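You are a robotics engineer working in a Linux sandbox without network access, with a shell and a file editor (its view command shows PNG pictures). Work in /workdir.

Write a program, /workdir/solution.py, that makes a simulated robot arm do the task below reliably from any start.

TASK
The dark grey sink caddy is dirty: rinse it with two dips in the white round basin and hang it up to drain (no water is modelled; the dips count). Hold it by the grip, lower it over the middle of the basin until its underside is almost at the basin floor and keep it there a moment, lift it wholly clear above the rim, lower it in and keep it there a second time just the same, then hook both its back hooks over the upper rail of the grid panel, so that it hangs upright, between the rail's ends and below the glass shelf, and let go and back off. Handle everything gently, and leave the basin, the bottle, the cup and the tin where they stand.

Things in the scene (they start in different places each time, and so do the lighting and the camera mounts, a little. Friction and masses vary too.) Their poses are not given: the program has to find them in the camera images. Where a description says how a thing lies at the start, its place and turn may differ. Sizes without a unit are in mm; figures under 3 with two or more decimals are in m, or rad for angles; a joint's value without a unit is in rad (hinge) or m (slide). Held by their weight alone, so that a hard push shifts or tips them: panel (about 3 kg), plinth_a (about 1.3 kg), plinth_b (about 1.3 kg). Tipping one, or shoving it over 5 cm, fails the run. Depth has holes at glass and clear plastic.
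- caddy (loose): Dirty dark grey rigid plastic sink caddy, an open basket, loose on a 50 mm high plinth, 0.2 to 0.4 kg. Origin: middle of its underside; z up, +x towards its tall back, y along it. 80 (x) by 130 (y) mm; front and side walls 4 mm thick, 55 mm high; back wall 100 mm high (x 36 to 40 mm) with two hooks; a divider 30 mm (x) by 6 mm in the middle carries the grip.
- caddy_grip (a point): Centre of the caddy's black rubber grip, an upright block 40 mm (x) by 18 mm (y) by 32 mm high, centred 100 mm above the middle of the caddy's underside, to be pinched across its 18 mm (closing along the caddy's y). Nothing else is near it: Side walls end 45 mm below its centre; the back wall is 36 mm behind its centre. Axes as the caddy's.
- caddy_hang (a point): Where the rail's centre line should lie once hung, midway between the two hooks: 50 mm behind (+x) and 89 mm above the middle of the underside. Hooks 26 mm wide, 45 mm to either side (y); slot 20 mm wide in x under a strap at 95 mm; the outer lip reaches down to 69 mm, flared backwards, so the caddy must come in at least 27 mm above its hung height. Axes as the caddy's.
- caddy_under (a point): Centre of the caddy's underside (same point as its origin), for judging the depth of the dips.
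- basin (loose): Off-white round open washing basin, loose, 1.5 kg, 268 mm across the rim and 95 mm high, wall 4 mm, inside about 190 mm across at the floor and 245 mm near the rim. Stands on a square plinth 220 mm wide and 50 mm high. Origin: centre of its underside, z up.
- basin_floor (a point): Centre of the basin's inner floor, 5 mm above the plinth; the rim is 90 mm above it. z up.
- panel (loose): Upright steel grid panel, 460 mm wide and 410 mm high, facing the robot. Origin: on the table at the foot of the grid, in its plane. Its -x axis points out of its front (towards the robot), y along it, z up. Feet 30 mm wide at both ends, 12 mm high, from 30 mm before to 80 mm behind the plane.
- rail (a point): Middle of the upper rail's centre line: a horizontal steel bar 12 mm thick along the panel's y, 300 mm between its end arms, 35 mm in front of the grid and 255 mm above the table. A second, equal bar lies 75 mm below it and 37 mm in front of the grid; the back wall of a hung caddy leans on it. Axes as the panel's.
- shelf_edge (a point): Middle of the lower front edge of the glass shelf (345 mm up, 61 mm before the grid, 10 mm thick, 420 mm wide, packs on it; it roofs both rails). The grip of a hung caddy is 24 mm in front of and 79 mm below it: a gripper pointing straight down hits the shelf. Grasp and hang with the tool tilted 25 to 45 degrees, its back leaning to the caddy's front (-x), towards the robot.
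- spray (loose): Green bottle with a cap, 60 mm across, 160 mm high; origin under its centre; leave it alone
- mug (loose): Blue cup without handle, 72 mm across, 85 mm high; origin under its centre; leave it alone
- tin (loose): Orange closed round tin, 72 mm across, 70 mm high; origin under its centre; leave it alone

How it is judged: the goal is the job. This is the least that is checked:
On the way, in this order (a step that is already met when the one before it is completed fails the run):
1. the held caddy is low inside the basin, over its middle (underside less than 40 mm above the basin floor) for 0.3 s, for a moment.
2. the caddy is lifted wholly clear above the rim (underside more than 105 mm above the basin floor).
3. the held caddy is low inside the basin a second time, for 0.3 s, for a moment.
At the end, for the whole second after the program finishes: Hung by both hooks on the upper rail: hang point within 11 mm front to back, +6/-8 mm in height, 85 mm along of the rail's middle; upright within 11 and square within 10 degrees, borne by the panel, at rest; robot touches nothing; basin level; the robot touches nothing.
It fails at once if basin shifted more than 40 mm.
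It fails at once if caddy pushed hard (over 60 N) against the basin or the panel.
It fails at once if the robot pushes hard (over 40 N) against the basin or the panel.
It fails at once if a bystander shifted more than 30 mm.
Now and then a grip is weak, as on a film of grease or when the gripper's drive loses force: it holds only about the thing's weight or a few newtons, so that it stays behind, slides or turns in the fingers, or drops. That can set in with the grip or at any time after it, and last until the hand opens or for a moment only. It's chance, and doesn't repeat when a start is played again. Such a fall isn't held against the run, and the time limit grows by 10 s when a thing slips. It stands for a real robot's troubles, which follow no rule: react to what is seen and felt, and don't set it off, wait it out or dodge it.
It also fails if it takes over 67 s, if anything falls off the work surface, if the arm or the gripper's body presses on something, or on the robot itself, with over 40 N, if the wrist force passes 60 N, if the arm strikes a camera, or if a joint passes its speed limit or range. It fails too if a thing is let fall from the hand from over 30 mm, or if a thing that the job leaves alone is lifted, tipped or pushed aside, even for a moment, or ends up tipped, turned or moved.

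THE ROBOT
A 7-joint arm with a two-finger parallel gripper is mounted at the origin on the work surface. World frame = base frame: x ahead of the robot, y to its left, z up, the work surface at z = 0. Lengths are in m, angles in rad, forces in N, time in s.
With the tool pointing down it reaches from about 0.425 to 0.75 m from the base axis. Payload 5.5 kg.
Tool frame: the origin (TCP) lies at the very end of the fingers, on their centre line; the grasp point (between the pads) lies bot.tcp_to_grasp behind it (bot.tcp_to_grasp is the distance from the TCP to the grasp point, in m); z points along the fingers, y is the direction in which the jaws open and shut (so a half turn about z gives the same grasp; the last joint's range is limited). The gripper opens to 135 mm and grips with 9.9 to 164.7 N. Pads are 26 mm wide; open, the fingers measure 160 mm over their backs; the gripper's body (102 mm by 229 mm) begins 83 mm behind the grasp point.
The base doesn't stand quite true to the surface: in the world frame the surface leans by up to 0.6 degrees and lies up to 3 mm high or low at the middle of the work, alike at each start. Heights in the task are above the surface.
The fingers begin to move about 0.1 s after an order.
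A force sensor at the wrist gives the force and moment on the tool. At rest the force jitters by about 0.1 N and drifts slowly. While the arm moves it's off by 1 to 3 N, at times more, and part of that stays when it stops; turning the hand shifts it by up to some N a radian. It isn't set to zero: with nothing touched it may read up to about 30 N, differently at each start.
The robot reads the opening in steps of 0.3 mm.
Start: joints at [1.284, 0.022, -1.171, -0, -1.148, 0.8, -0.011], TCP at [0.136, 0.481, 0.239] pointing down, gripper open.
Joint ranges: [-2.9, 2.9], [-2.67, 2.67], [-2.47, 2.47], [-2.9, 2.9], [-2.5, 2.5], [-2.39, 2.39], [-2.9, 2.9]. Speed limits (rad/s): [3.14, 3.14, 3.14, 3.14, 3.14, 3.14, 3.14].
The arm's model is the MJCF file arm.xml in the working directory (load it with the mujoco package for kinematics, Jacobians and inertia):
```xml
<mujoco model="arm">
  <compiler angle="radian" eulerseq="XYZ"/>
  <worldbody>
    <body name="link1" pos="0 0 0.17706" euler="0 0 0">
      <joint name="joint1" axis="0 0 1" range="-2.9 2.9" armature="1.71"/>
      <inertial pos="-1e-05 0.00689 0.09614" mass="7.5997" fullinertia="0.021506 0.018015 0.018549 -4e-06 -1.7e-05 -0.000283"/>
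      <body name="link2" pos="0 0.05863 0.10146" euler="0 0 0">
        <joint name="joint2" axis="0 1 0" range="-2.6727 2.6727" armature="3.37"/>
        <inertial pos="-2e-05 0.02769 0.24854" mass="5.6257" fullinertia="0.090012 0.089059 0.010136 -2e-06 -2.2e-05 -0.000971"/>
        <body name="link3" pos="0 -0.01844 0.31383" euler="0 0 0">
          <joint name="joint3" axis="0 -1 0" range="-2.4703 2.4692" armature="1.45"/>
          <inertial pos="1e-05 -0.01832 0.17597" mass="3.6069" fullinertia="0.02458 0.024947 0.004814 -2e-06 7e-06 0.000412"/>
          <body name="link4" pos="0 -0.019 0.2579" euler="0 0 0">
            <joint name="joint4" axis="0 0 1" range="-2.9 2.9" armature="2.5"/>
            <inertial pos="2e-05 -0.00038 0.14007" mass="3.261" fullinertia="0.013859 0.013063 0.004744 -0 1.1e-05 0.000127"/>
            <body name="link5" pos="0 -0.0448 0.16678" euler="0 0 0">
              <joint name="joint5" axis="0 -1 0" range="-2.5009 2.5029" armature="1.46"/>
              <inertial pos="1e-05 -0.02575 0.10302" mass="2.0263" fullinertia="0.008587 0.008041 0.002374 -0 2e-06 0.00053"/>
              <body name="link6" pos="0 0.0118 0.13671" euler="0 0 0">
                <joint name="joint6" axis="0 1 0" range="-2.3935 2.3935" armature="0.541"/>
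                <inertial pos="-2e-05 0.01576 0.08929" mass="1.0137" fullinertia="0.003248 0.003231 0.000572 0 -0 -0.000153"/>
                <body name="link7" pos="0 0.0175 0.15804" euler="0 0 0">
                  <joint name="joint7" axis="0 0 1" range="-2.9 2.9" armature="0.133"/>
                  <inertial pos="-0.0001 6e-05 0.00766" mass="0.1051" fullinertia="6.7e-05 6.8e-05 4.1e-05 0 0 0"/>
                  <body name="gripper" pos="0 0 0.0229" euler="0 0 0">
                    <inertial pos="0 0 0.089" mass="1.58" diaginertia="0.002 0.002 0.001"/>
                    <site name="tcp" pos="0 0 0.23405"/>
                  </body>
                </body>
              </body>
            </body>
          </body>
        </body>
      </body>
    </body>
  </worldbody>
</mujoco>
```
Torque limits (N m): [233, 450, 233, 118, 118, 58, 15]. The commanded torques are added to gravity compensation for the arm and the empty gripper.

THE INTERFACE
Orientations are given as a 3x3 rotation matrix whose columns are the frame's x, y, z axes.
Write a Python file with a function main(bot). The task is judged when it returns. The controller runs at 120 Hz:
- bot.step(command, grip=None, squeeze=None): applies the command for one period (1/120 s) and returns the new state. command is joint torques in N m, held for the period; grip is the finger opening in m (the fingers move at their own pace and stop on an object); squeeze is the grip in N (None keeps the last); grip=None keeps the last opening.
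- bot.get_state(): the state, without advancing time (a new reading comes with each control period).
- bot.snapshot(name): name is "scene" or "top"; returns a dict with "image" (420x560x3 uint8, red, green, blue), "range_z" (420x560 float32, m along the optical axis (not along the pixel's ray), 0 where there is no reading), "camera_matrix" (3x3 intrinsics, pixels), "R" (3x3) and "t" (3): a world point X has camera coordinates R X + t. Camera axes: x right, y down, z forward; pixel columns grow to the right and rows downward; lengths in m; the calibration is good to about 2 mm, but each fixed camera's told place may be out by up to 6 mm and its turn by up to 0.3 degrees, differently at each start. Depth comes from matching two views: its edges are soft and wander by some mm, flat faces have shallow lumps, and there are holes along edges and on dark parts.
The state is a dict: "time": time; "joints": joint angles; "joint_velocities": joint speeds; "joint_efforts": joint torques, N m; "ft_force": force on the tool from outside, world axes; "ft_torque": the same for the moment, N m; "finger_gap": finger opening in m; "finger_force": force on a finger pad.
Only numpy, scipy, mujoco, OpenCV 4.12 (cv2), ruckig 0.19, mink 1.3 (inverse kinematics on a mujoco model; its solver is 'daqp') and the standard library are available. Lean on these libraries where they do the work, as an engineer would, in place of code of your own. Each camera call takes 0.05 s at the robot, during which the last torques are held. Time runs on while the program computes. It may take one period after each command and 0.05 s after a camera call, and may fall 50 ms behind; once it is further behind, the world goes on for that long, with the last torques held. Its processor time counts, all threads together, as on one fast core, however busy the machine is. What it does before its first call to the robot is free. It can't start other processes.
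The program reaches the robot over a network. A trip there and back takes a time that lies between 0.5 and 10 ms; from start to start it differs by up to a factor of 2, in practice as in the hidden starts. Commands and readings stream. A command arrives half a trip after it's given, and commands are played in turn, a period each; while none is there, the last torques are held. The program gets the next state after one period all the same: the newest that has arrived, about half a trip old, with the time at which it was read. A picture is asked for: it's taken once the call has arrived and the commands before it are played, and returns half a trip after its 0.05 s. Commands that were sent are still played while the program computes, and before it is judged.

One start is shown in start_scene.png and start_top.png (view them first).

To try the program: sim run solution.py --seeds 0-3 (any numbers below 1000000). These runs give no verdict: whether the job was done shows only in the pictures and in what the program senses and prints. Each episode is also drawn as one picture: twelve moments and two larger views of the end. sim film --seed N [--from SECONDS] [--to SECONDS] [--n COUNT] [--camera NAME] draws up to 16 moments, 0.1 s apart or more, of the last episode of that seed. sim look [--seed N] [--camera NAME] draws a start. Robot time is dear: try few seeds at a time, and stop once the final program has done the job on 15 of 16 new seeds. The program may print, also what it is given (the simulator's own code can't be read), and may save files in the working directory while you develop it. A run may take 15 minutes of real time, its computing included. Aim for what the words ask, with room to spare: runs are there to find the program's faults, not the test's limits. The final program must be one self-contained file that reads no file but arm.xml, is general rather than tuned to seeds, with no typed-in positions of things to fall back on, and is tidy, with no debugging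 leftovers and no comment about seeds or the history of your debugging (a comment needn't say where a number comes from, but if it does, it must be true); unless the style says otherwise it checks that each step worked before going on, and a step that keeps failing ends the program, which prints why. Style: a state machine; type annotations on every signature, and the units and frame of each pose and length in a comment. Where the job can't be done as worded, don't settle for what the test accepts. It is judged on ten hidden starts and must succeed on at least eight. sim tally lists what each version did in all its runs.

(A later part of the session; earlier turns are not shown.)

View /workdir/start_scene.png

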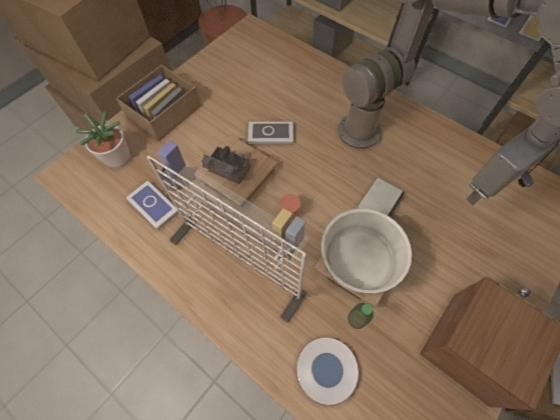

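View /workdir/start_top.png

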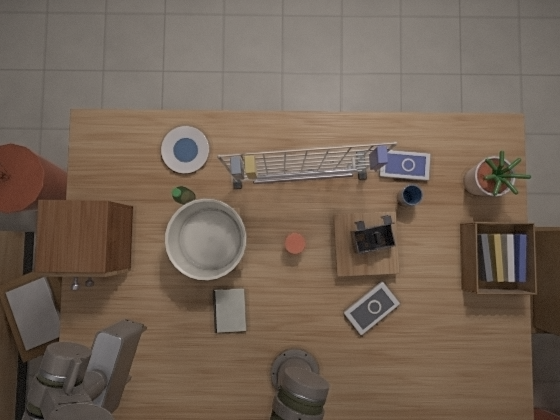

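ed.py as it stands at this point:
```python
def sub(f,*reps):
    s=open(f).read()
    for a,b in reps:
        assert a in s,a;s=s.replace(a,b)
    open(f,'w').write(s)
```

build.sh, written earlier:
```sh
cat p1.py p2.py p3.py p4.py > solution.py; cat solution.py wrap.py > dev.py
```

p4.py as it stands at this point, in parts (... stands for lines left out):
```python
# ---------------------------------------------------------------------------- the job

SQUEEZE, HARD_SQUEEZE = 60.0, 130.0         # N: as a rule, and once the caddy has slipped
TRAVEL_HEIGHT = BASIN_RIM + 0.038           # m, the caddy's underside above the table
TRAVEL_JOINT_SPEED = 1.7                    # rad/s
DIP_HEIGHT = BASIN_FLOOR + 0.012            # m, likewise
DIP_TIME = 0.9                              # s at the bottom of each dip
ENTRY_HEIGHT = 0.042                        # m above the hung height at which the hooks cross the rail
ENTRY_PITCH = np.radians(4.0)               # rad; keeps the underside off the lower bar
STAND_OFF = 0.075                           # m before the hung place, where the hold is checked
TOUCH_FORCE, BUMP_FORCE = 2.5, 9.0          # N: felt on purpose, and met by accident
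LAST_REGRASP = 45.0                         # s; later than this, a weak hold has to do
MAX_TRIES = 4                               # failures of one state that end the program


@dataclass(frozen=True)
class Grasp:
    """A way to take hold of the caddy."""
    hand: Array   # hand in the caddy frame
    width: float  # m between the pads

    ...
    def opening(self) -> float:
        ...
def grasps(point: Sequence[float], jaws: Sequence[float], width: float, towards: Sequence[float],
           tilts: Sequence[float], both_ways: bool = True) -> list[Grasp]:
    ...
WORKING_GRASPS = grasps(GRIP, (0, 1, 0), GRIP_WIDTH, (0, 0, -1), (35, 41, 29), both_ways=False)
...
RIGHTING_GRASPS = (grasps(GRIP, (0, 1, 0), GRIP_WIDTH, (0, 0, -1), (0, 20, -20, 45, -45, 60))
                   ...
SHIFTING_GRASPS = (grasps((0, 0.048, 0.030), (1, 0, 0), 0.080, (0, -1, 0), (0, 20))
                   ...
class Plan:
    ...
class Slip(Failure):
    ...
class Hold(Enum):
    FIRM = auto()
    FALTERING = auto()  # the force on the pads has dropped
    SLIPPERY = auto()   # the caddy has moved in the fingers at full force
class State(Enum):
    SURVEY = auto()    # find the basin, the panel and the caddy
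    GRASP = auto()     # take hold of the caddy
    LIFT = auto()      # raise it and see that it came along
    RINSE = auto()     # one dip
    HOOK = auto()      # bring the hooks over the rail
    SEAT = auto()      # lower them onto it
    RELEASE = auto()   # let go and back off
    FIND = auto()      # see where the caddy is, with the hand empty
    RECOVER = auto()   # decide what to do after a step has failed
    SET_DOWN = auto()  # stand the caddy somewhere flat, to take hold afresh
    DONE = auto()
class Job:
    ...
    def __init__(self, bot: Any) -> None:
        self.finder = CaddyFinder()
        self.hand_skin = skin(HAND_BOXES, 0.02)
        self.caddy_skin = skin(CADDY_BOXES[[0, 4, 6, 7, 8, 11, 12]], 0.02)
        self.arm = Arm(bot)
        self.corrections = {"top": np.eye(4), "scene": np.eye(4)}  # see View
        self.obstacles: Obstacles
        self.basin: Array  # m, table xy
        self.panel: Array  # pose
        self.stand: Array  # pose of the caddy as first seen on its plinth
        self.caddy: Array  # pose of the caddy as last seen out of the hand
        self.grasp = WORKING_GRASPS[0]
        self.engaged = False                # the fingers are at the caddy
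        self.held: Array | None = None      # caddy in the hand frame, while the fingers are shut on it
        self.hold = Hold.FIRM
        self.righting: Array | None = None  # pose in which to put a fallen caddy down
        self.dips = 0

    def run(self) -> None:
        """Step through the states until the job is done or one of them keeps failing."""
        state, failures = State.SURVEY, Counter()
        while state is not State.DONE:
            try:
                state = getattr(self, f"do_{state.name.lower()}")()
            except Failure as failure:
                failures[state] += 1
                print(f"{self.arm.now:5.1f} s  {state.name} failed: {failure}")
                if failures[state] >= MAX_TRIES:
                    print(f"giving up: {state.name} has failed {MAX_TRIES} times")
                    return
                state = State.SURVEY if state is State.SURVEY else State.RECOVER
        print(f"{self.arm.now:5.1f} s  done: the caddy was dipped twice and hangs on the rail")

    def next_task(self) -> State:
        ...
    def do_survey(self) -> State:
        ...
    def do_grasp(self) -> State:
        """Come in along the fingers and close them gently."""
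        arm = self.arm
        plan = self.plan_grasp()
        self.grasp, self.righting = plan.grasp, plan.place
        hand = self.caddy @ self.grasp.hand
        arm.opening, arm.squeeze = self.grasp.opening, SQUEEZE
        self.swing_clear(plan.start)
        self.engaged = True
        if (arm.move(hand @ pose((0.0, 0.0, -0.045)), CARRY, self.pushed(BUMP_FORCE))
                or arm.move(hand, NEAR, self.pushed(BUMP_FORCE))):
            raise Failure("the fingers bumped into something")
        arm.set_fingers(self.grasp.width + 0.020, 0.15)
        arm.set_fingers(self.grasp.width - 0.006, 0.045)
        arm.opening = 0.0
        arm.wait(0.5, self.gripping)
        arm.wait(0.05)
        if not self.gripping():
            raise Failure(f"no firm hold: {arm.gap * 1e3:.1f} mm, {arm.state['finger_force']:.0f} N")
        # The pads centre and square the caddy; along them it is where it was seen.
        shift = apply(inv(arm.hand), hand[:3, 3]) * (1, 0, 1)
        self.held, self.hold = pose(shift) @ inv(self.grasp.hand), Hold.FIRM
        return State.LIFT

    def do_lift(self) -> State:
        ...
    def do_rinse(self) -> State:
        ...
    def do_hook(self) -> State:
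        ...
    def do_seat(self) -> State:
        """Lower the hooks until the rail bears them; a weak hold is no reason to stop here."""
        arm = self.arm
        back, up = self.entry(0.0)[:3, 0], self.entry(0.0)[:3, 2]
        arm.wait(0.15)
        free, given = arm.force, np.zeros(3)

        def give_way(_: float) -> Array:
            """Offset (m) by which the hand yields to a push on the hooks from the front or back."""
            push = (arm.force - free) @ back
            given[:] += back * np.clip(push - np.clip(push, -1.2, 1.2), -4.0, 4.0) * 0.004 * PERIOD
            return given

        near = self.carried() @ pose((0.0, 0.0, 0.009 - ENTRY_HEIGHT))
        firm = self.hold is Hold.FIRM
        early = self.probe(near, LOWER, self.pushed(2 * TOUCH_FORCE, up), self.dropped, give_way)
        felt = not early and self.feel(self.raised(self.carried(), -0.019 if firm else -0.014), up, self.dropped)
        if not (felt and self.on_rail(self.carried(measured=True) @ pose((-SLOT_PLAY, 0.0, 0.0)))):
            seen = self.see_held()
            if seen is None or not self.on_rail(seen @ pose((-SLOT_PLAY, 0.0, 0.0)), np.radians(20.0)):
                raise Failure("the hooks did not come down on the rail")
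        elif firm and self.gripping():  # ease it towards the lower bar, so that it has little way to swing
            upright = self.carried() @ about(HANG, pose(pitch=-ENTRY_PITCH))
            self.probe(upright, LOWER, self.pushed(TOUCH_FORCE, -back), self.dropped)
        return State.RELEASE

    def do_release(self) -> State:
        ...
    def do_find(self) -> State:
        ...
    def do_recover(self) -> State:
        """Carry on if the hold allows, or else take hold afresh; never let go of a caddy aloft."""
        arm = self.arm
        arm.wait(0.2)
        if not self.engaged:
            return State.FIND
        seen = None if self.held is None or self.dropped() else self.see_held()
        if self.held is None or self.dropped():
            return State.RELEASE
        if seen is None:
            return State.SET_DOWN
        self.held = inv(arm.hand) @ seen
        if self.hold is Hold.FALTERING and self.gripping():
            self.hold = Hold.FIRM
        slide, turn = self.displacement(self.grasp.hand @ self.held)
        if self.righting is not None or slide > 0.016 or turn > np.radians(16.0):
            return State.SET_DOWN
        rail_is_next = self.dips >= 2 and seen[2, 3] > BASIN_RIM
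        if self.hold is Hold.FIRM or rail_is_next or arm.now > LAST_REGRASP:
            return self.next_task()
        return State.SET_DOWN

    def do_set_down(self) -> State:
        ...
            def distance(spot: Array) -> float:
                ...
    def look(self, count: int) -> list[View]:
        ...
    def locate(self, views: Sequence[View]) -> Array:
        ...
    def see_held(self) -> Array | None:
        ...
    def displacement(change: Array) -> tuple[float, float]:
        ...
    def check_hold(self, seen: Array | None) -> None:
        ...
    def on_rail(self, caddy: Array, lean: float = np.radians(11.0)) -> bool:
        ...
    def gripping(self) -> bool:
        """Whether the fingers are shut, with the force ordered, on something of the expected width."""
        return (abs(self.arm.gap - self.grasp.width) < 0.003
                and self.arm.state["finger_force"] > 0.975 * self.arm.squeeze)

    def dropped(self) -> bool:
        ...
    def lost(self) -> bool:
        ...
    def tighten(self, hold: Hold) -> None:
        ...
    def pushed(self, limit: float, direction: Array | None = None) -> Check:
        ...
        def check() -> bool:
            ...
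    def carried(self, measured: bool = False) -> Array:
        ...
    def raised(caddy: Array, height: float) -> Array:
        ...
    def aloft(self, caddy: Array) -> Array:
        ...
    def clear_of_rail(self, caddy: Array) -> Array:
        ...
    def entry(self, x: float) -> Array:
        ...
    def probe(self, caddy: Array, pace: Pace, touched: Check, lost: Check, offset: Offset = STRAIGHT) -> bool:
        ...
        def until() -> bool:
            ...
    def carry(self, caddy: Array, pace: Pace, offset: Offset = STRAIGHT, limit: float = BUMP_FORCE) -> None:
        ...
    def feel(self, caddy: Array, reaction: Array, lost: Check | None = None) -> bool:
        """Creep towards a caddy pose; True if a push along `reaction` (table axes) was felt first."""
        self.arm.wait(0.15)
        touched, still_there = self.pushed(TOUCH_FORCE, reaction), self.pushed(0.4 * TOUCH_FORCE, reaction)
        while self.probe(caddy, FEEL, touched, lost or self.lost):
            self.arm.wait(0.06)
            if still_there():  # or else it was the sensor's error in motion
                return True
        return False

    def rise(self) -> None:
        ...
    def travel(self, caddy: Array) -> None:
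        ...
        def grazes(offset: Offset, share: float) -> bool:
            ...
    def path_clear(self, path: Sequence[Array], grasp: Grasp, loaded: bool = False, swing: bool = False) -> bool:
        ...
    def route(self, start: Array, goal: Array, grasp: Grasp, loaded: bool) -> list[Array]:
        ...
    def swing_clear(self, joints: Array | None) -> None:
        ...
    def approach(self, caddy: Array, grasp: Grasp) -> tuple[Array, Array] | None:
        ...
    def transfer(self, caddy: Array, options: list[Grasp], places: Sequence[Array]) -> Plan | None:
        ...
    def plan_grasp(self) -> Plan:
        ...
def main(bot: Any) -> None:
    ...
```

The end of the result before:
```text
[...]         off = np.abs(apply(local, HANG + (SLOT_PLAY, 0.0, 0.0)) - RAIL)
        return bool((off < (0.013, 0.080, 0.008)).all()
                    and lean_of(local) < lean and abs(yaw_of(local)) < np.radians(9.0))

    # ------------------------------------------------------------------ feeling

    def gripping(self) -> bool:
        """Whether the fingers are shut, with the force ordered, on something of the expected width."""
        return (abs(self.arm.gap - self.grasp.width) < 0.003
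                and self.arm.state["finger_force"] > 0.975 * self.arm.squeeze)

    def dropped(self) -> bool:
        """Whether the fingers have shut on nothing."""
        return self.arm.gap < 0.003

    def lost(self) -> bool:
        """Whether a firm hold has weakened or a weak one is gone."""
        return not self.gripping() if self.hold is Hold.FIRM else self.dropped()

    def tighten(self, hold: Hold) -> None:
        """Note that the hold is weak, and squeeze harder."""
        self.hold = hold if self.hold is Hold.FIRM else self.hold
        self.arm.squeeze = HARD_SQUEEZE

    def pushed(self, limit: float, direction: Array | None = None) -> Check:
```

```bash
cd /workdir; python - <<'E'
import pickle,numpy as np
L=pickle.load(open('data/r6329608563.pkl','rb'))[0]
print(L[(L[:,0]>29)&(L[:,0]<31.5)][::6][:,[0,21,22]].round(4).tolist())
L=pickle.load(open('data/r5471280835.pkl','rb'))[0]
print(L[(L[:,0]>5.2)&(L[:,0]<7)][::6][:,[0,21,22]].round(4).tolist())
L=pickle.load(open('data/r5446488249.pkl','rb'))[0]
print(L[(L[:,0]>6.3)&(L[:,0]<7.5)][::6][:,[0,21,22]].round(4).tolist())
E
python plot.py data/r6354383831.pkl 18 27
```

View /workdir/pics/plot.png

View /workdir/pics/c0.png

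```text
[[29.0083, 0.0207, 3.0306], [29.0583, 0.0189, 46.5958], [29.1083, 0.0184, 59.3857], [29.1583, 0.0184, 59.3727], [29.2083, 0.0184, 59.0066], [29.2583, 0.0178, 127.7295], [29.3083, 0.0175, 126.9556], [29.3583, 0.0175, 127.0915], [29.4083, 0.0175, 127.1131], [29.4583, 0.0175, 127.1092], [29.5083, 0.0175, 127.1104], [29.5583, 0.0175, 127.0374], [29.6083, 0.0175, 127.4856], [29.7667, 0.0175, 127.3813], [29.8167, 0.0175, 127.4121], [29.8667, 0.0175, 127.414], [29.9167, 0.0175, 127.4213], [29.9667, 0.0175, 127.559], [30.0167, 0.0175, 127.6684], [30.0667, 0.0175, 127.641], [30.1167, 0.0175, 127.5988], [30.1667, 0.0175, 127.5802], [30.2167, 0.0175, 127.1988], [30.2667, 0.0172, 126.5649], [30.3167, 0.0172, 126.4679], [30.3667, 0.0172, 126.4693], [30.4167, 0.0172, 126.4777], [30.4667, 0.0172, 126.4803], [30.5167, 0.0172, 126.4848], [30.5667, 0.0172, 126.4862], [30.6167, 0.0172, 126.4856], [30.7667, 0.0172, 126.4844], [30.8167, 0.0172, 126.4837], [30.8667, 0.0172, 126.4721], [30.9167, 0.0172, 126.4824], [30.9667, 0.0175, 126.4923], [31.0167, 0.0175, 126.4871], [31.0667, 0.0172, 126.4872], [31.1167, 0.0172, 126.4893], [31.1667, 0.0172, 126.4829], [31.2167, 0.0172, 126.4796], [31.2667, 0.0172, 126.4789], [31.3167, 0.0172, 126.4797], [31.3667, 0.0172, 126.4828], [31.4167, 0.0172, 126.4825], [31.4667, 0.0172, 126.4781]]
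[[5.2083, 0.0207, 0.0], [5.2583, 0.0184, 10.4599], [5.3083, 0.0175, 59.1027], [5.3583, 0.0175, 59.0773], [5.4083, 0.0178, 59.1097], [5.4583, 0.0178, 26.0217], [5.5083, 0.0178, 15.3809], [5.5583, 0.0178, 14.4433], [5.6083, 0.0178, 14.3355], [5.6583, 0.0178, 14.323], [5.7083, 0.0178, 14.3215], [5.7583, 0.0178, 14.3216], [5.8083, 0.0178, 14.3213], [5.9667, 0.0178, 14.3215], [6.0167, 0.0178, 14.3216], [6.0667, 0.0178, 14.3222], [6.1167, 0.0178, 14.3214], [6.1667, 0.0178, 14.321], [6.2167, 0.0178, 14.3228], [6.2667, 0.0178, 14.3228], [6.3167, 0.0178, 14.3211], [6.3667, 0.0178, 14.3213], [6.4167, 0.0178, 14.3222], [6.4667, 0.0178, 14.3213], [6.5167, 0.0178, 14.3215], [6.5667, 0.0178, 14.3205], [6.6167, 0.0178, 14.3208], [6.6667, 0.0178, 14.3203], [6.7167, 0.0178, 14.3206], [6.7667, 0.0178, 14.3213], [6.8167, 0.0178, 14.3216], [6.8667, 0.0178, 14.3214], [6.9167, 0.0178, 14.3218], [6.9667, 0.0178, 14.3212]]
[[6.3083, 0.0175, 59.9974], [6.3583, 0.0175, 59.9984], [6.4083, 0.0175, 59.9979], [6.4583, 0.0178, 32.611], [6.5083, 0.0178, 24.6682], [6.5583, 0.0178, 23.8671], [6.6083, 0.0178, 23.7662], [6.6583, 0.0178, 23.7553], [6.7083, 0.0178, 23.7547], [6.7583, 0.0178, 23.7539], [6.8083, 0.0178, 23.7543], [6.9667, 0.0178, 23.7537], [7.0167, 0.0178, 23.7535], [7.0667, 0.0178, 23.7536], [7.1167, 0.0178, 23.7531], [7.1667, 0.0178, 23.753], [7.2167, 0.0178, 23.7532], [7.2667, 0.0178, 23.752], [7.3167, 0.0178, 23.7533], [7.3667, 0.0178, 23.7538], [7.4167, 0.0178, 23.7537], [7.4667, 0.0178, 23.7546]]
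```

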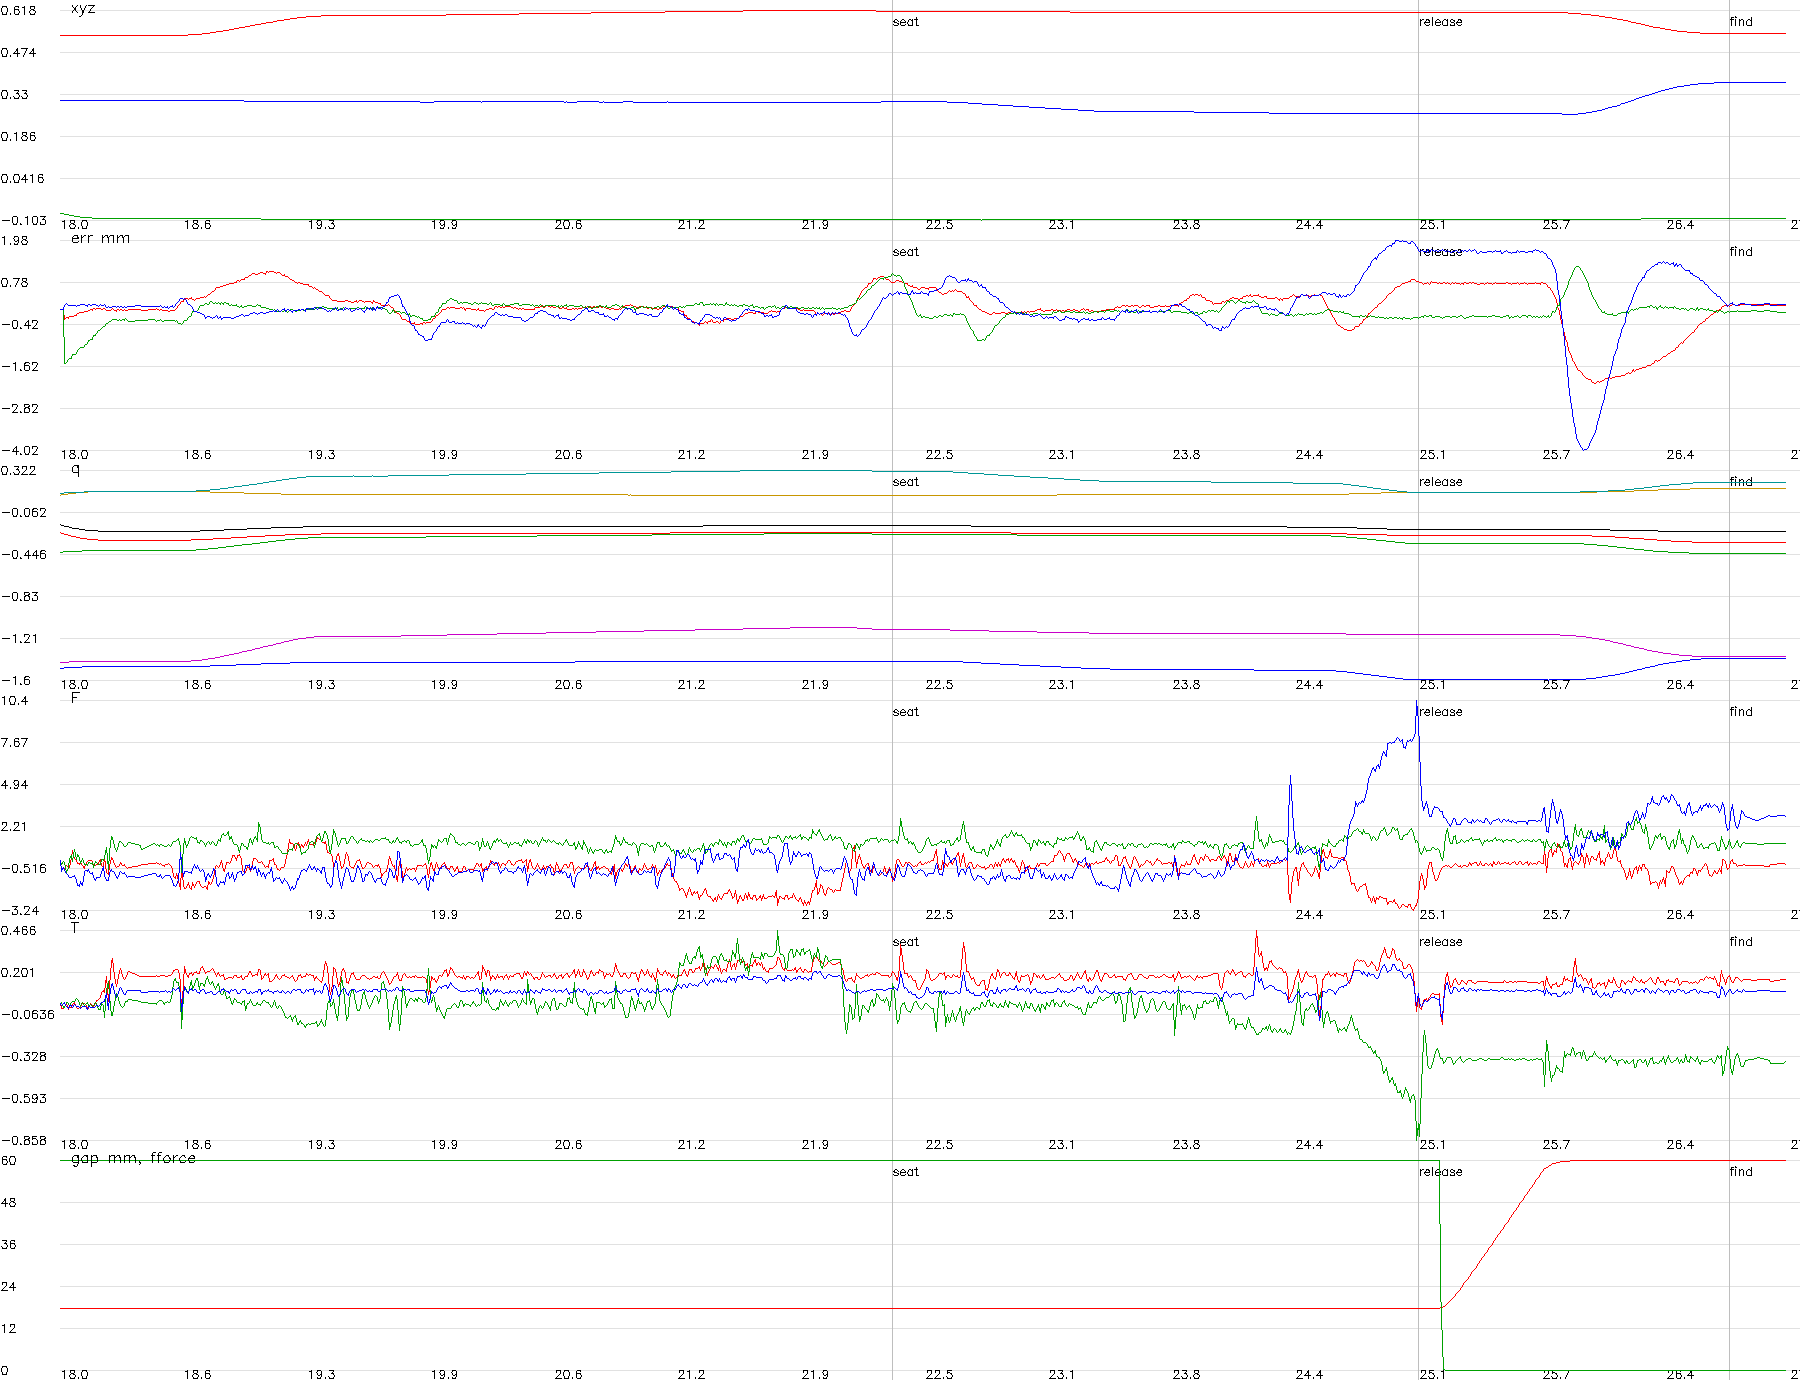

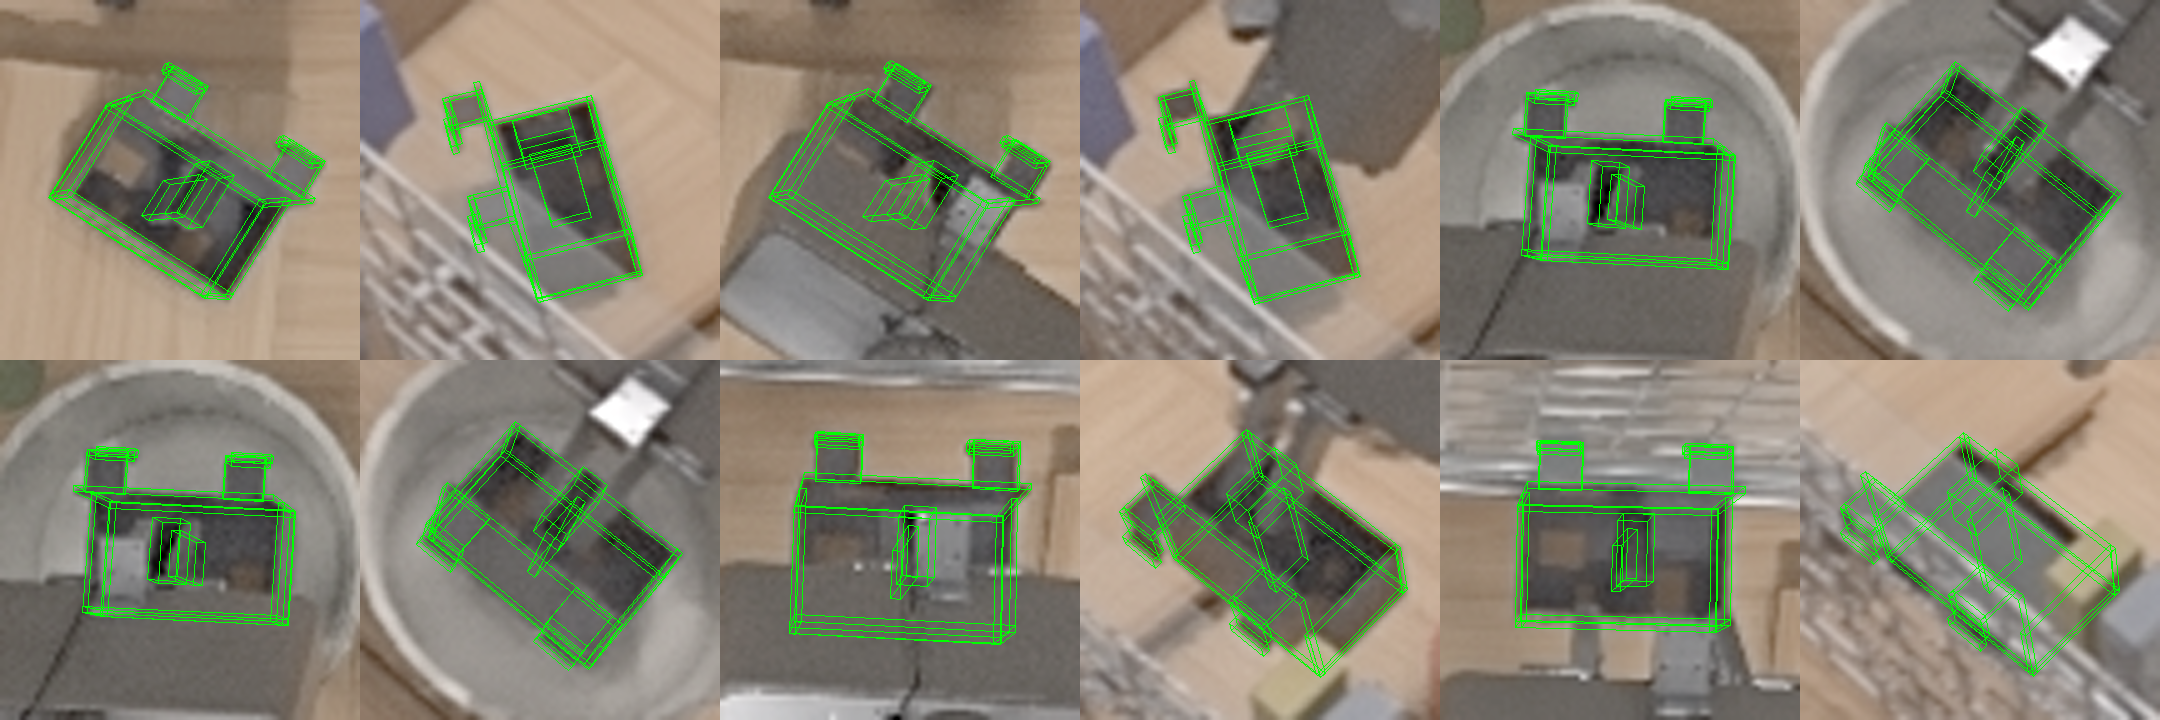

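```bash
cd /workdir; python - <<'E'
import pickle,glob,numpy as np,mujoco
m=mujoco.MjModel.from_xml_path('arm.xml');d=mujoco.MjData(m)
def fk(q): d.qpos[:]=q;mujoco.mj_kinematics(m,d);return d.site_xpos[0].copy()
out=[]
for f in sorted(glob.glob('data/r5[4-9]????????.pkl')+glob.glob('data/r6*.pkl')):
    L=pickle.load(open(f,'rb'))[0];X=np.array([fk(q) for q in L[:,8:15]]);V=np.diff(X,axis=0)*120;c=abs(np.linalg.norm(V,axis=1)-.009)<2e-4
    F=np.array([L[max(0,i-4):i+1,15:18].mean(0) for i in range(len(L))])
    e=np.flatnonzero(np.diff(np.r_[0,c,0]))
    for a,b in zip(e[::2],e[1::2]):
        if b-a>50:
            u=-V[a+5]/.009;p=(F[a:b-18]-F[a-16])@u;out.append((round(p.max(),1),round(p.mean(),1)))
print(sorted(out).__repr__().replace('np.float64',''))
E
python - <<'E'
from ed import sub
sub('p4.py',('''TRAVEL_JOINT_SPEED = 1.7                    # rad/s
DIP_HEIGHT = BASIN_FLOOR + 0.012            # m, likewise
''','''DIP_HEIGHT = BASIN_FLOOR + 0.012            # m, likewise
TRAVEL_JOINT_SPEED = 1.7                    # rad/s
'''),
("that end the program\n","that end the program\nMAX_GRASPS = 7                              # times that the caddy may be picked up\n"),
("state, failures = State.SURVEY, Counter()\n        while state is not State.DONE:\n",'''state, visits, failures = State.SURVEY, Counter(), Counter()
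        while state is not State.DONE:
            visits[state] += 1
            if visits[State.GRASP] > MAX_GRASPS:
                print(f"giving up: the caddy is not hung after being picked up {MAX_GRASPS} times")
                return
'''),
("        self.hold = Hold.FIRM\n        self.righting","        self.hold = Hold.FIRM\n        self.pad_share = 1.0                # of the squeeze, that the pads felt when they shut\n        self.righting"),
('''        arm.opening = 0.0
        arm.wait(0.5, self.gripping)
        arm.wait(0.05)
''','''        arm.opening, self.pad_share = 0.0, 0.93
        arm.wait(0.5, self.gripping)
        arm.wait(0.08)
'''),
("        # The pads centre and square",'''        self.pad_share = min(1.0, arm.state["finger_force"] / SQUEEZE)
        # The pads centre and square'''),
('"""Whether the fingers are shut, with the force ordered, on something of the expected width."""','"""Whether the fingers are shut, with undiminished force, on something of the expected width."""'),
("> 0.975 * self.arm.squeeze","> (self.pad_share - 0.03) * self.arm.squeeze"),
("self.probe(upright, LOWER, self.pushed(TOUCH_FORCE, -back), self.dropped)","self.probe(upright, LOWER, self.pushed(1.5 * TOUCH_FORCE), self.dropped)"),
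("= 2.5, 9.0 ","= 2.0, 9.0 "),("self.pushed(2 * TOUCH_FORCE, up)","self.pushed(2.5 * TOUCH_FORCE, up)"),("0.4 * TOUCH_FORCE","0.55 * TOUCH_FORCE"))
E
sh build.sh; sed -n '/def pushed/,$p' p4.py; sed -n 1,75p p1.py
```

```text
[((0.4), (-0.3)), ((0.4), (-0.3)), ((0.4), (-0.2)), ((0.4), (-0.2)), ((0.4), (-0.1)), ((0.4), (0.0)), ((0.4), (0.1)), ((0.4), (0.1)), ((0.5), (-0.5)), ((0.5), (-0.4)), ((0.5), (-0.3)), ((0.5), (0.0)), ((0.5), (0.1)), ((0.6), (-0.4)), ((0.6), (-0.3)), ((0.6), (-0.1)), ((0.6), (-0.0)), ((0.6), (0.1)), ((0.6), (0.1)), ((0.6), (0.1)), ((0.7), (-0.1)), ((0.7), (-0.1)), ((0.7), (-0.1)), ((0.7), (-0.1)), ((0.7), (-0.0)), ((0.7), (0.1)), ((0.7), (0.2)), ((0.8), (0.1)), ((0.8), (0.2)), ((0.8), (0.2)), ((0.9), (0.4)), ((1.7), (0.5)), ((2.5), (0.7))]
    def pushed(self, limit: float, direction: Array | None = None) -> Check:
        """A check for the wrist force changing by `limit` (N), along a direction or in any."""
        before = self.arm.force

        def check() -> bool:
            change = self.arm.force - before
            return bool((np.linalg.norm(change) if direction is None else change @ direction) > limit)

        return check

    # ------------------------------------------------------------------ moving the caddy

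    def carried(self, measured: bool = False) -> Array:
        """Pose of the held caddy, by the arm's target or by its measured joints."""
        return (self.arm.hand if measured else self.arm.hand_at(self.arm.target)) @ self.held

    @staticmethod
    def raised(caddy: Array, height: float) -> Array:
        """A caddy pose raised by `height` (m): along its own z if about upright, so that hooks come free."""
        step = pose((0.0, 0.0, height))
        return caddy @ step if lean_of(caddy) < 0.2 else step @ caddy

    def aloft(self, caddy: Array) -> Array:
        """A caddy pose raised until all of it is at least at travel height."""
        lowest = apply(caddy, self.finder.corners)[:, 2].min()
        return pose((0.0, 0.0, max(0.0, TRAVEL_HEIGHT - lowest))) @ caddy

    def clear_of_rail(self, caddy: Array) -> Array:
        """A caddy pose drawn away from the panel until none of it is over or under the rails."""
        points = apply(inv(self.panel) @ caddy, self.finder.corners)
        if np.abs(points[:, 1]).min() > PANEL_HALF_WIDTH:
            return caddy
        return pose(self.panel[:3, 0] * min(0.0, LOWER_BAR[0] - 0.022 - points[:, 0].max())) @ caddy

    def entry(self, x: float) -> Array:
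        """Pose of the caddy with its hooks above the rail, moved by x (m) along its own x axis."""
        return self.panel @ pose(RAIL, 0.0, ENTRY_PITCH) @ pose((x, 0.0, ENTRY_HEIGHT) - HANG)

    def probe(self, caddy: Array, pace: Pace, touched: Check, lost: Check, offset: Offset = STRAIGHT) -> bool:
        """Move the held caddy towards a pose; True if `touched` ended the move, Slip if `lost` did."""
        slipped = False

        def until() -> bool:
            nonlocal slipped
            slipped = lost()
            if slipped:
                self.tighten(Hold.FALTERING)
            return slipped or touched()

        stopped = self.arm.move(caddy @ inv(self.held), pace, until, offset)
        if slipped:
            raise Slip("the fingers lost their hold")
        return stopped

    def carry(self, caddy: Array, pace: Pace, offset: Offset = STRAIGHT, limit: float = BUMP_FORCE) -> None:
        """Move the held caddy to a pose through free space; a push of `limit` (N) is a failure."""
        if self.probe(caddy, pace, self.pushed(limit), self.lost, offset):
            raise Failure("the caddy bumped into something")

    def feel(self, caddy: Array, reaction: Array, lost: Check | None = None) -> bool:
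        """Creep towards a caddy pose; True if a push along `reaction` (table axes) was felt first."""
        self.arm.wait(0.15)
        touched, still_there = self.pushed(TOUCH_FORCE, reaction), self.pushed(0.55 * TOUCH_FORCE, reaction)
        while self.probe(caddy, FEEL, touched, lost or self.lost):
            self.arm.wait(0.06)
            if still_there():  # or else it was the sensor's error in motion
                return True
        return False

    def rise(self) -> None:
        """Take the caddy off the rail or out from under it, if it is there, and up to travel height."""
        hang = apply(inv(self.panel) @ self.carried(), HANG) - RAIL
        if hang[0] > -0.03 and abs(hang[1]) < RAIL_HALF_LENGTH and -0.03 < hang[2] < ENTRY_HEIGHT - 0.002:
            self.carry(self.raised(self.carried(), ENTRY_HEIGHT - hang[2]), LOWER)
        self.carry(self.clear_of_rail(self.carried()), NEAR)
        self.carry(self.aloft(self.carried()), DIP)

    def travel(self, caddy: Array) -> None:
        """Carry across the table: bowed away from the base to spare the joints, but clear of the panel."""
        arm, start = self.arm, self.carried()
        crossing = start[1, 3] * caddy[1, 3] < 0 and abs(caddy[1, 3] - start[1, 3]) > 0.3
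        outward = max(0.0, 0.48 - (start[0, 3] + caddy[0, 3]) / 2) if crossing else 0.0  # m
        load = np.vstack([apply(inv(self.held), self.hand_skin), self.caddy_skin])  # m, caddy frame

        def grazes(offset: Offset, share: float) -> bool:
            arm.tick()
            placed = apply(between(start, caddy, share, offset), load)
            return bool(inside(PANEL_BOXES, self.panel, placed, 0.025 * np.sin(np.pi * share)).any())

        if np.linalg.norm(caddy[:3, 3] - start[:3, 3]) < 0.03:
            self.carry(caddy, NEAR)
            return
        for offset in map(bowed, (outward, 0.0, -0.03, -0.06, -0.10)):
            if any(grazes(offset, share) for share in np.linspace(0.0, 1.0, 14)[1:-1]):
                continue
            if path := arm.trace(arm.target, caddy @ inv(self.held), 20, offset):
                rate = np.abs(np.diff(path, axis=0)).max() * 20 / np.linalg.norm(caddy[:3, 3] - start[:3, 3])  # rad/m
                pace = Pace(min(CARRY.speed, TRAVEL_JOINT_SPEED / rate), CARRY.acceleration)
                self.carry(caddy, pace, offset, 1.5 * BUMP_FORCE)
                return
        raise Failure("there is no clear way for the caddy")

    # ------------------------------------------------------------------ planning

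    def path_clear(self, path: Sequence[Array], grasp: Grasp, loaded: bool = False, swing: bool = False) -> bool:
        """Whether the open hand, and the caddy if `loaded`, are clear at each of the joint angles (rad).

        A `swing` is fast, so it needs more room, and an empty hand must also miss the caddy.
        """
        half = grasp.opening / 2 + FINGER_THICKNESS
        fingers = np.array([[(-PAD_WIDTH / 2, -half, -0.08), (PAD_WIDTH / 2, half, self.arm.bot.tcp_to_grasp)]])
        points = np.vstack([self.hand_skin, skin(fingers, 0.02)])
        if loaded:
            points = np.vstack([points, apply(inv(grasp.hand), self.caddy_skin)])
        for joints, share in zip(path, np.linspace(0.0, 1.0, len(path))):
            self.arm.tick()
            placed = apply(self.arm.hand_at(joints), points)
            if not self.obstacles.clear(placed, 0.005 + swing * 0.020 * np.sin(np.pi * share)):
                return False
            if swing and not loaded and inside(CADDY_HULL, self.caddy, placed, 0.01).any():
                return False
        return len(path) > 0

    def route(self, start: Array, goal: Array, grasp: Grasp, loaded: bool) -> list[Array]:
        """Joint waypoints (rad) of a clear swing, by way of high poses if need be; [] if there is none."""
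        high = [np.r_[end[0], Arm.RAISED, end[6]] for end in (start, goal)]
        for waypoints in ([goal], [high[0], goal], [high[1], goal], [*high, goal]):
            legs = zip([start, *waypoints], waypoints)
            if all(self.path_clear(np.linspace(a, b, 20)[1:], grasp, loaded, swing=True) for a, b in legs):
                return waypoints
        return []

    def swing_clear(self, joints: Array | None) -> None:
        """Swing the hand, and the caddy if it is held, to joint angles (rad) without touching anything."""
        loaded = self.held is not None
        waypoints = [] if joints is None else self.route(self.arm.target, joints, self.grasp, loaded)
        if not waypoints:
            raise Failure("there is no clear way for the hand")
        for waypoint in waypoints:
            if self.arm.swing(waypoint, lambda: loaded and self.dropped()):
                raise Slip("the fingers lost their hold")

    def approach(self, caddy: Array, grasp: Grasp) -> tuple[Array, Array] | None:
        """Joint angles (rad) drawn back from a grasp, and with the caddy aloft; None if it cannot be done."""
        arm, hand = self.arm, caddy @ grasp.hand
        if hand[2, 2] > -0.45 or not self.obstacles.clear(apply(hand, self.hand_skin), 0.005):
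            return None
        joints = arm.solve(hand)
        if joints is None:
            return None
        back = arm.trace(joints, hand @ pose((0.0, 0.0, -0.12)), 4)
        up = arm.trace(joints, self.clear_of_rail(self.aloft(caddy)) @ grasp.hand, 4)
        return (back[-1], up[-1]) if self.path_clear(back, grasp) and self.path_clear(up, grasp) else None

    def transfer(self, caddy: Array, options: list[Grasp], places: Sequence[Array]) -> Plan | None:
        """A grasp among `options` with which the caddy can be moved from its pose to one of `places`."""
        for grasp in sorted(options, key=lambda option: (caddy @ option.hand)[2, 2]):  # steepest first
            pick = self.approach(caddy, grasp)
            for place in places if pick else ():
                put = self.approach(place, grasp)
                if put and self.route(pick[1], put[1], grasp, loaded=True):
                    return Plan(grasp, pick[0], place)
        return None

    def plan_grasp(self) -> Plan:
        """Take the caddy for the job if it allows; or else to stand it up, or to bring it where that can be done."""
        if lean_of(self.caddy) < 0.7 and abs(yaw_of(self.caddy)) < 1.2:
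            for grasp in WORKING_GRASPS:
                if pick := self.approach(self.caddy, grasp):
                    return Plan(grasp, pick[0], None)
        upright = [pose(self.stand[:3, 3], yaw) for yaw in (0.0, 0.5, -0.5, 1.0, -1.0)]
        upright = [place for place in upright if self.approach(place, WORKING_GRASPS[0])]
        if plan := self.transfer(self.caddy, RIGHTING_GRASPS, upright):
            return plan
        for yaw in np.arange(8) * np.pi / 4:
            lying = pose(yaw=yaw) @ self.caddy
            lying[:2, 3] += self.stand[:2, 3] - apply(lying, CADDY_MIDDLE)[:2]
            lying[2, 3] += PLINTH_HEIGHT - apply(lying, self.finder.corners)[:, 2].min()
            if self.transfer(lying, RIGHTING_GRASPS, upright):
                if plan := self.transfer(self.caddy, RIGHTING_GRASPS + SHIFTING_GRASPS, [lying]):
                    return plan
        raise Failure("the caddy lies where the hand cannot take it")


def main(bot: Any) -> None:
    """Do the job with the given robot."""
    cv2.setNumThreads(1)
    job = Job(bot)
    job.run()
    job.arm.rest()
"""Rinse the sink caddy with two dips in the basin and hang it on the panel's upper rail.

Units are m, rad, s and N throughout. A pose is a 4x4 matrix. Frames:
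  world   the robot's base frame;
  table   the world frame leaned so that the work surface is z = 0; every pose is
          given in it unless its comment says otherwise;
  caddy   origin in the middle of the underside, z up, +x towards the hooks;
  panel   origin on the table in the plane of the grid, z up, -x towards the robot;
  hand    the tool's axes, with the origin at the grasp point between the pads.
"""
from __future__ import annotations

import itertools
import time
from collections import Counter, deque
from dataclasses import dataclass
from enum import Enum, auto
from typing import Any, Callable, Sequence

import cv2
import mink
import mujoco
import numpy as np
import ruckig
from scipy import ndimage
from scipy.optimize import least_squares
from scipy.spatial.transform import Rotation

Array = np.ndarray
Check = Callable[[], bool]
Offset = Callable[[float], Array]  # share of a path -> sideways shift (m, table axes)
Tick = Callable[[], None]  # keeps the arm's controller fed during a long computation

# ---------------------------------------------------------------------------- the things

# Boxes as (low corner, high corner); m, caddy frame.
CADDY_BOXES = 1e-3 * np.array([
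    [(-40, -65, 0), (40, 65, 4)],       # floor
    [(-40, -65, 0), (-36, 65, 55)],     # front wall
    [(-40, -65, 0), (40, -61, 55)],     # side walls
    [(-40, 61, 0), (40, 65, 55)],
    [(36, -65, 0), (40, 65, 100)],      # back wall
    [(-15, -3, 0), (15, 3, 84)],        # divider
    [(-20, -9, 84), (20, 9, 116)],      # grip
    [(36, -58, 95), (64, -32, 100)],    # straps of the hooks
    [(36, 32, 95), (64, 58, 100)],
    [(60, -58, 78), (64, -32, 100)],    # lips of the hooks
    [(60, 32, 78), (64, 58, 100)],
    [(64, -58, 69), (69, -32, 78)],     # flares of the lips
    [(64, 32, 69), (69, 58, 78)],
])
CADDY_HULL = np.array([[CADDY_BOXES[:, 0].min(0), CADDY_BOXES[:, 1].max(0)]])  # one box round them all
CADDY_MIDDLE = np.array([0.010, 0.0, 0.050])    # m, caddy frame
GRIP = np.array([0.0, 0.0, 0.100])              # m, caddy frame
GRIP_WIDTH = 0.018                              # m, along the caddy's y
HANG = np.array([0.050, 0.0, 0.089])            # m, caddy frame: the rail's centre once hung
SLOT_PLAY = 0.004                               # m, caddy x: to either side of the rail

PLINTH_HEIGHT = 0.050                           # m above the table
BASIN_FLOOR = PLINTH_HEIGHT + 0.005             # m above the table
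BASIN_RIM = BASIN_FLOOR + 0.090                 # m above the table
BASIN_RADII = (0.095, 0.125)                    # m, inside, at the floor and at the rim

RAIL = np.array([-0.035, 0.0, 0.255])           # m, panel frame
LOWER_BAR = np.array([-0.037, 0.0, 0.180])      # m, panel frame
RAIL_RADIUS, RAIL_HALF_LENGTH = 0.006, 0.150    # m
PANEL_HALF_WIDTH, PANEL_HEIGHT = 0.230, 0.410   # m

# Boxes that enclose the panel; m, panel frame.
PANEL_BOXES = 1e-3 * np.array([
    [(-8, -238, 0), (10, 238, 414)],      # grid
    [(-45, -160, 168), (0, 160, 266)],    # both rails
    [(-63, -213, 335), (0, 213, 440)],    # shelf and packs
])
```

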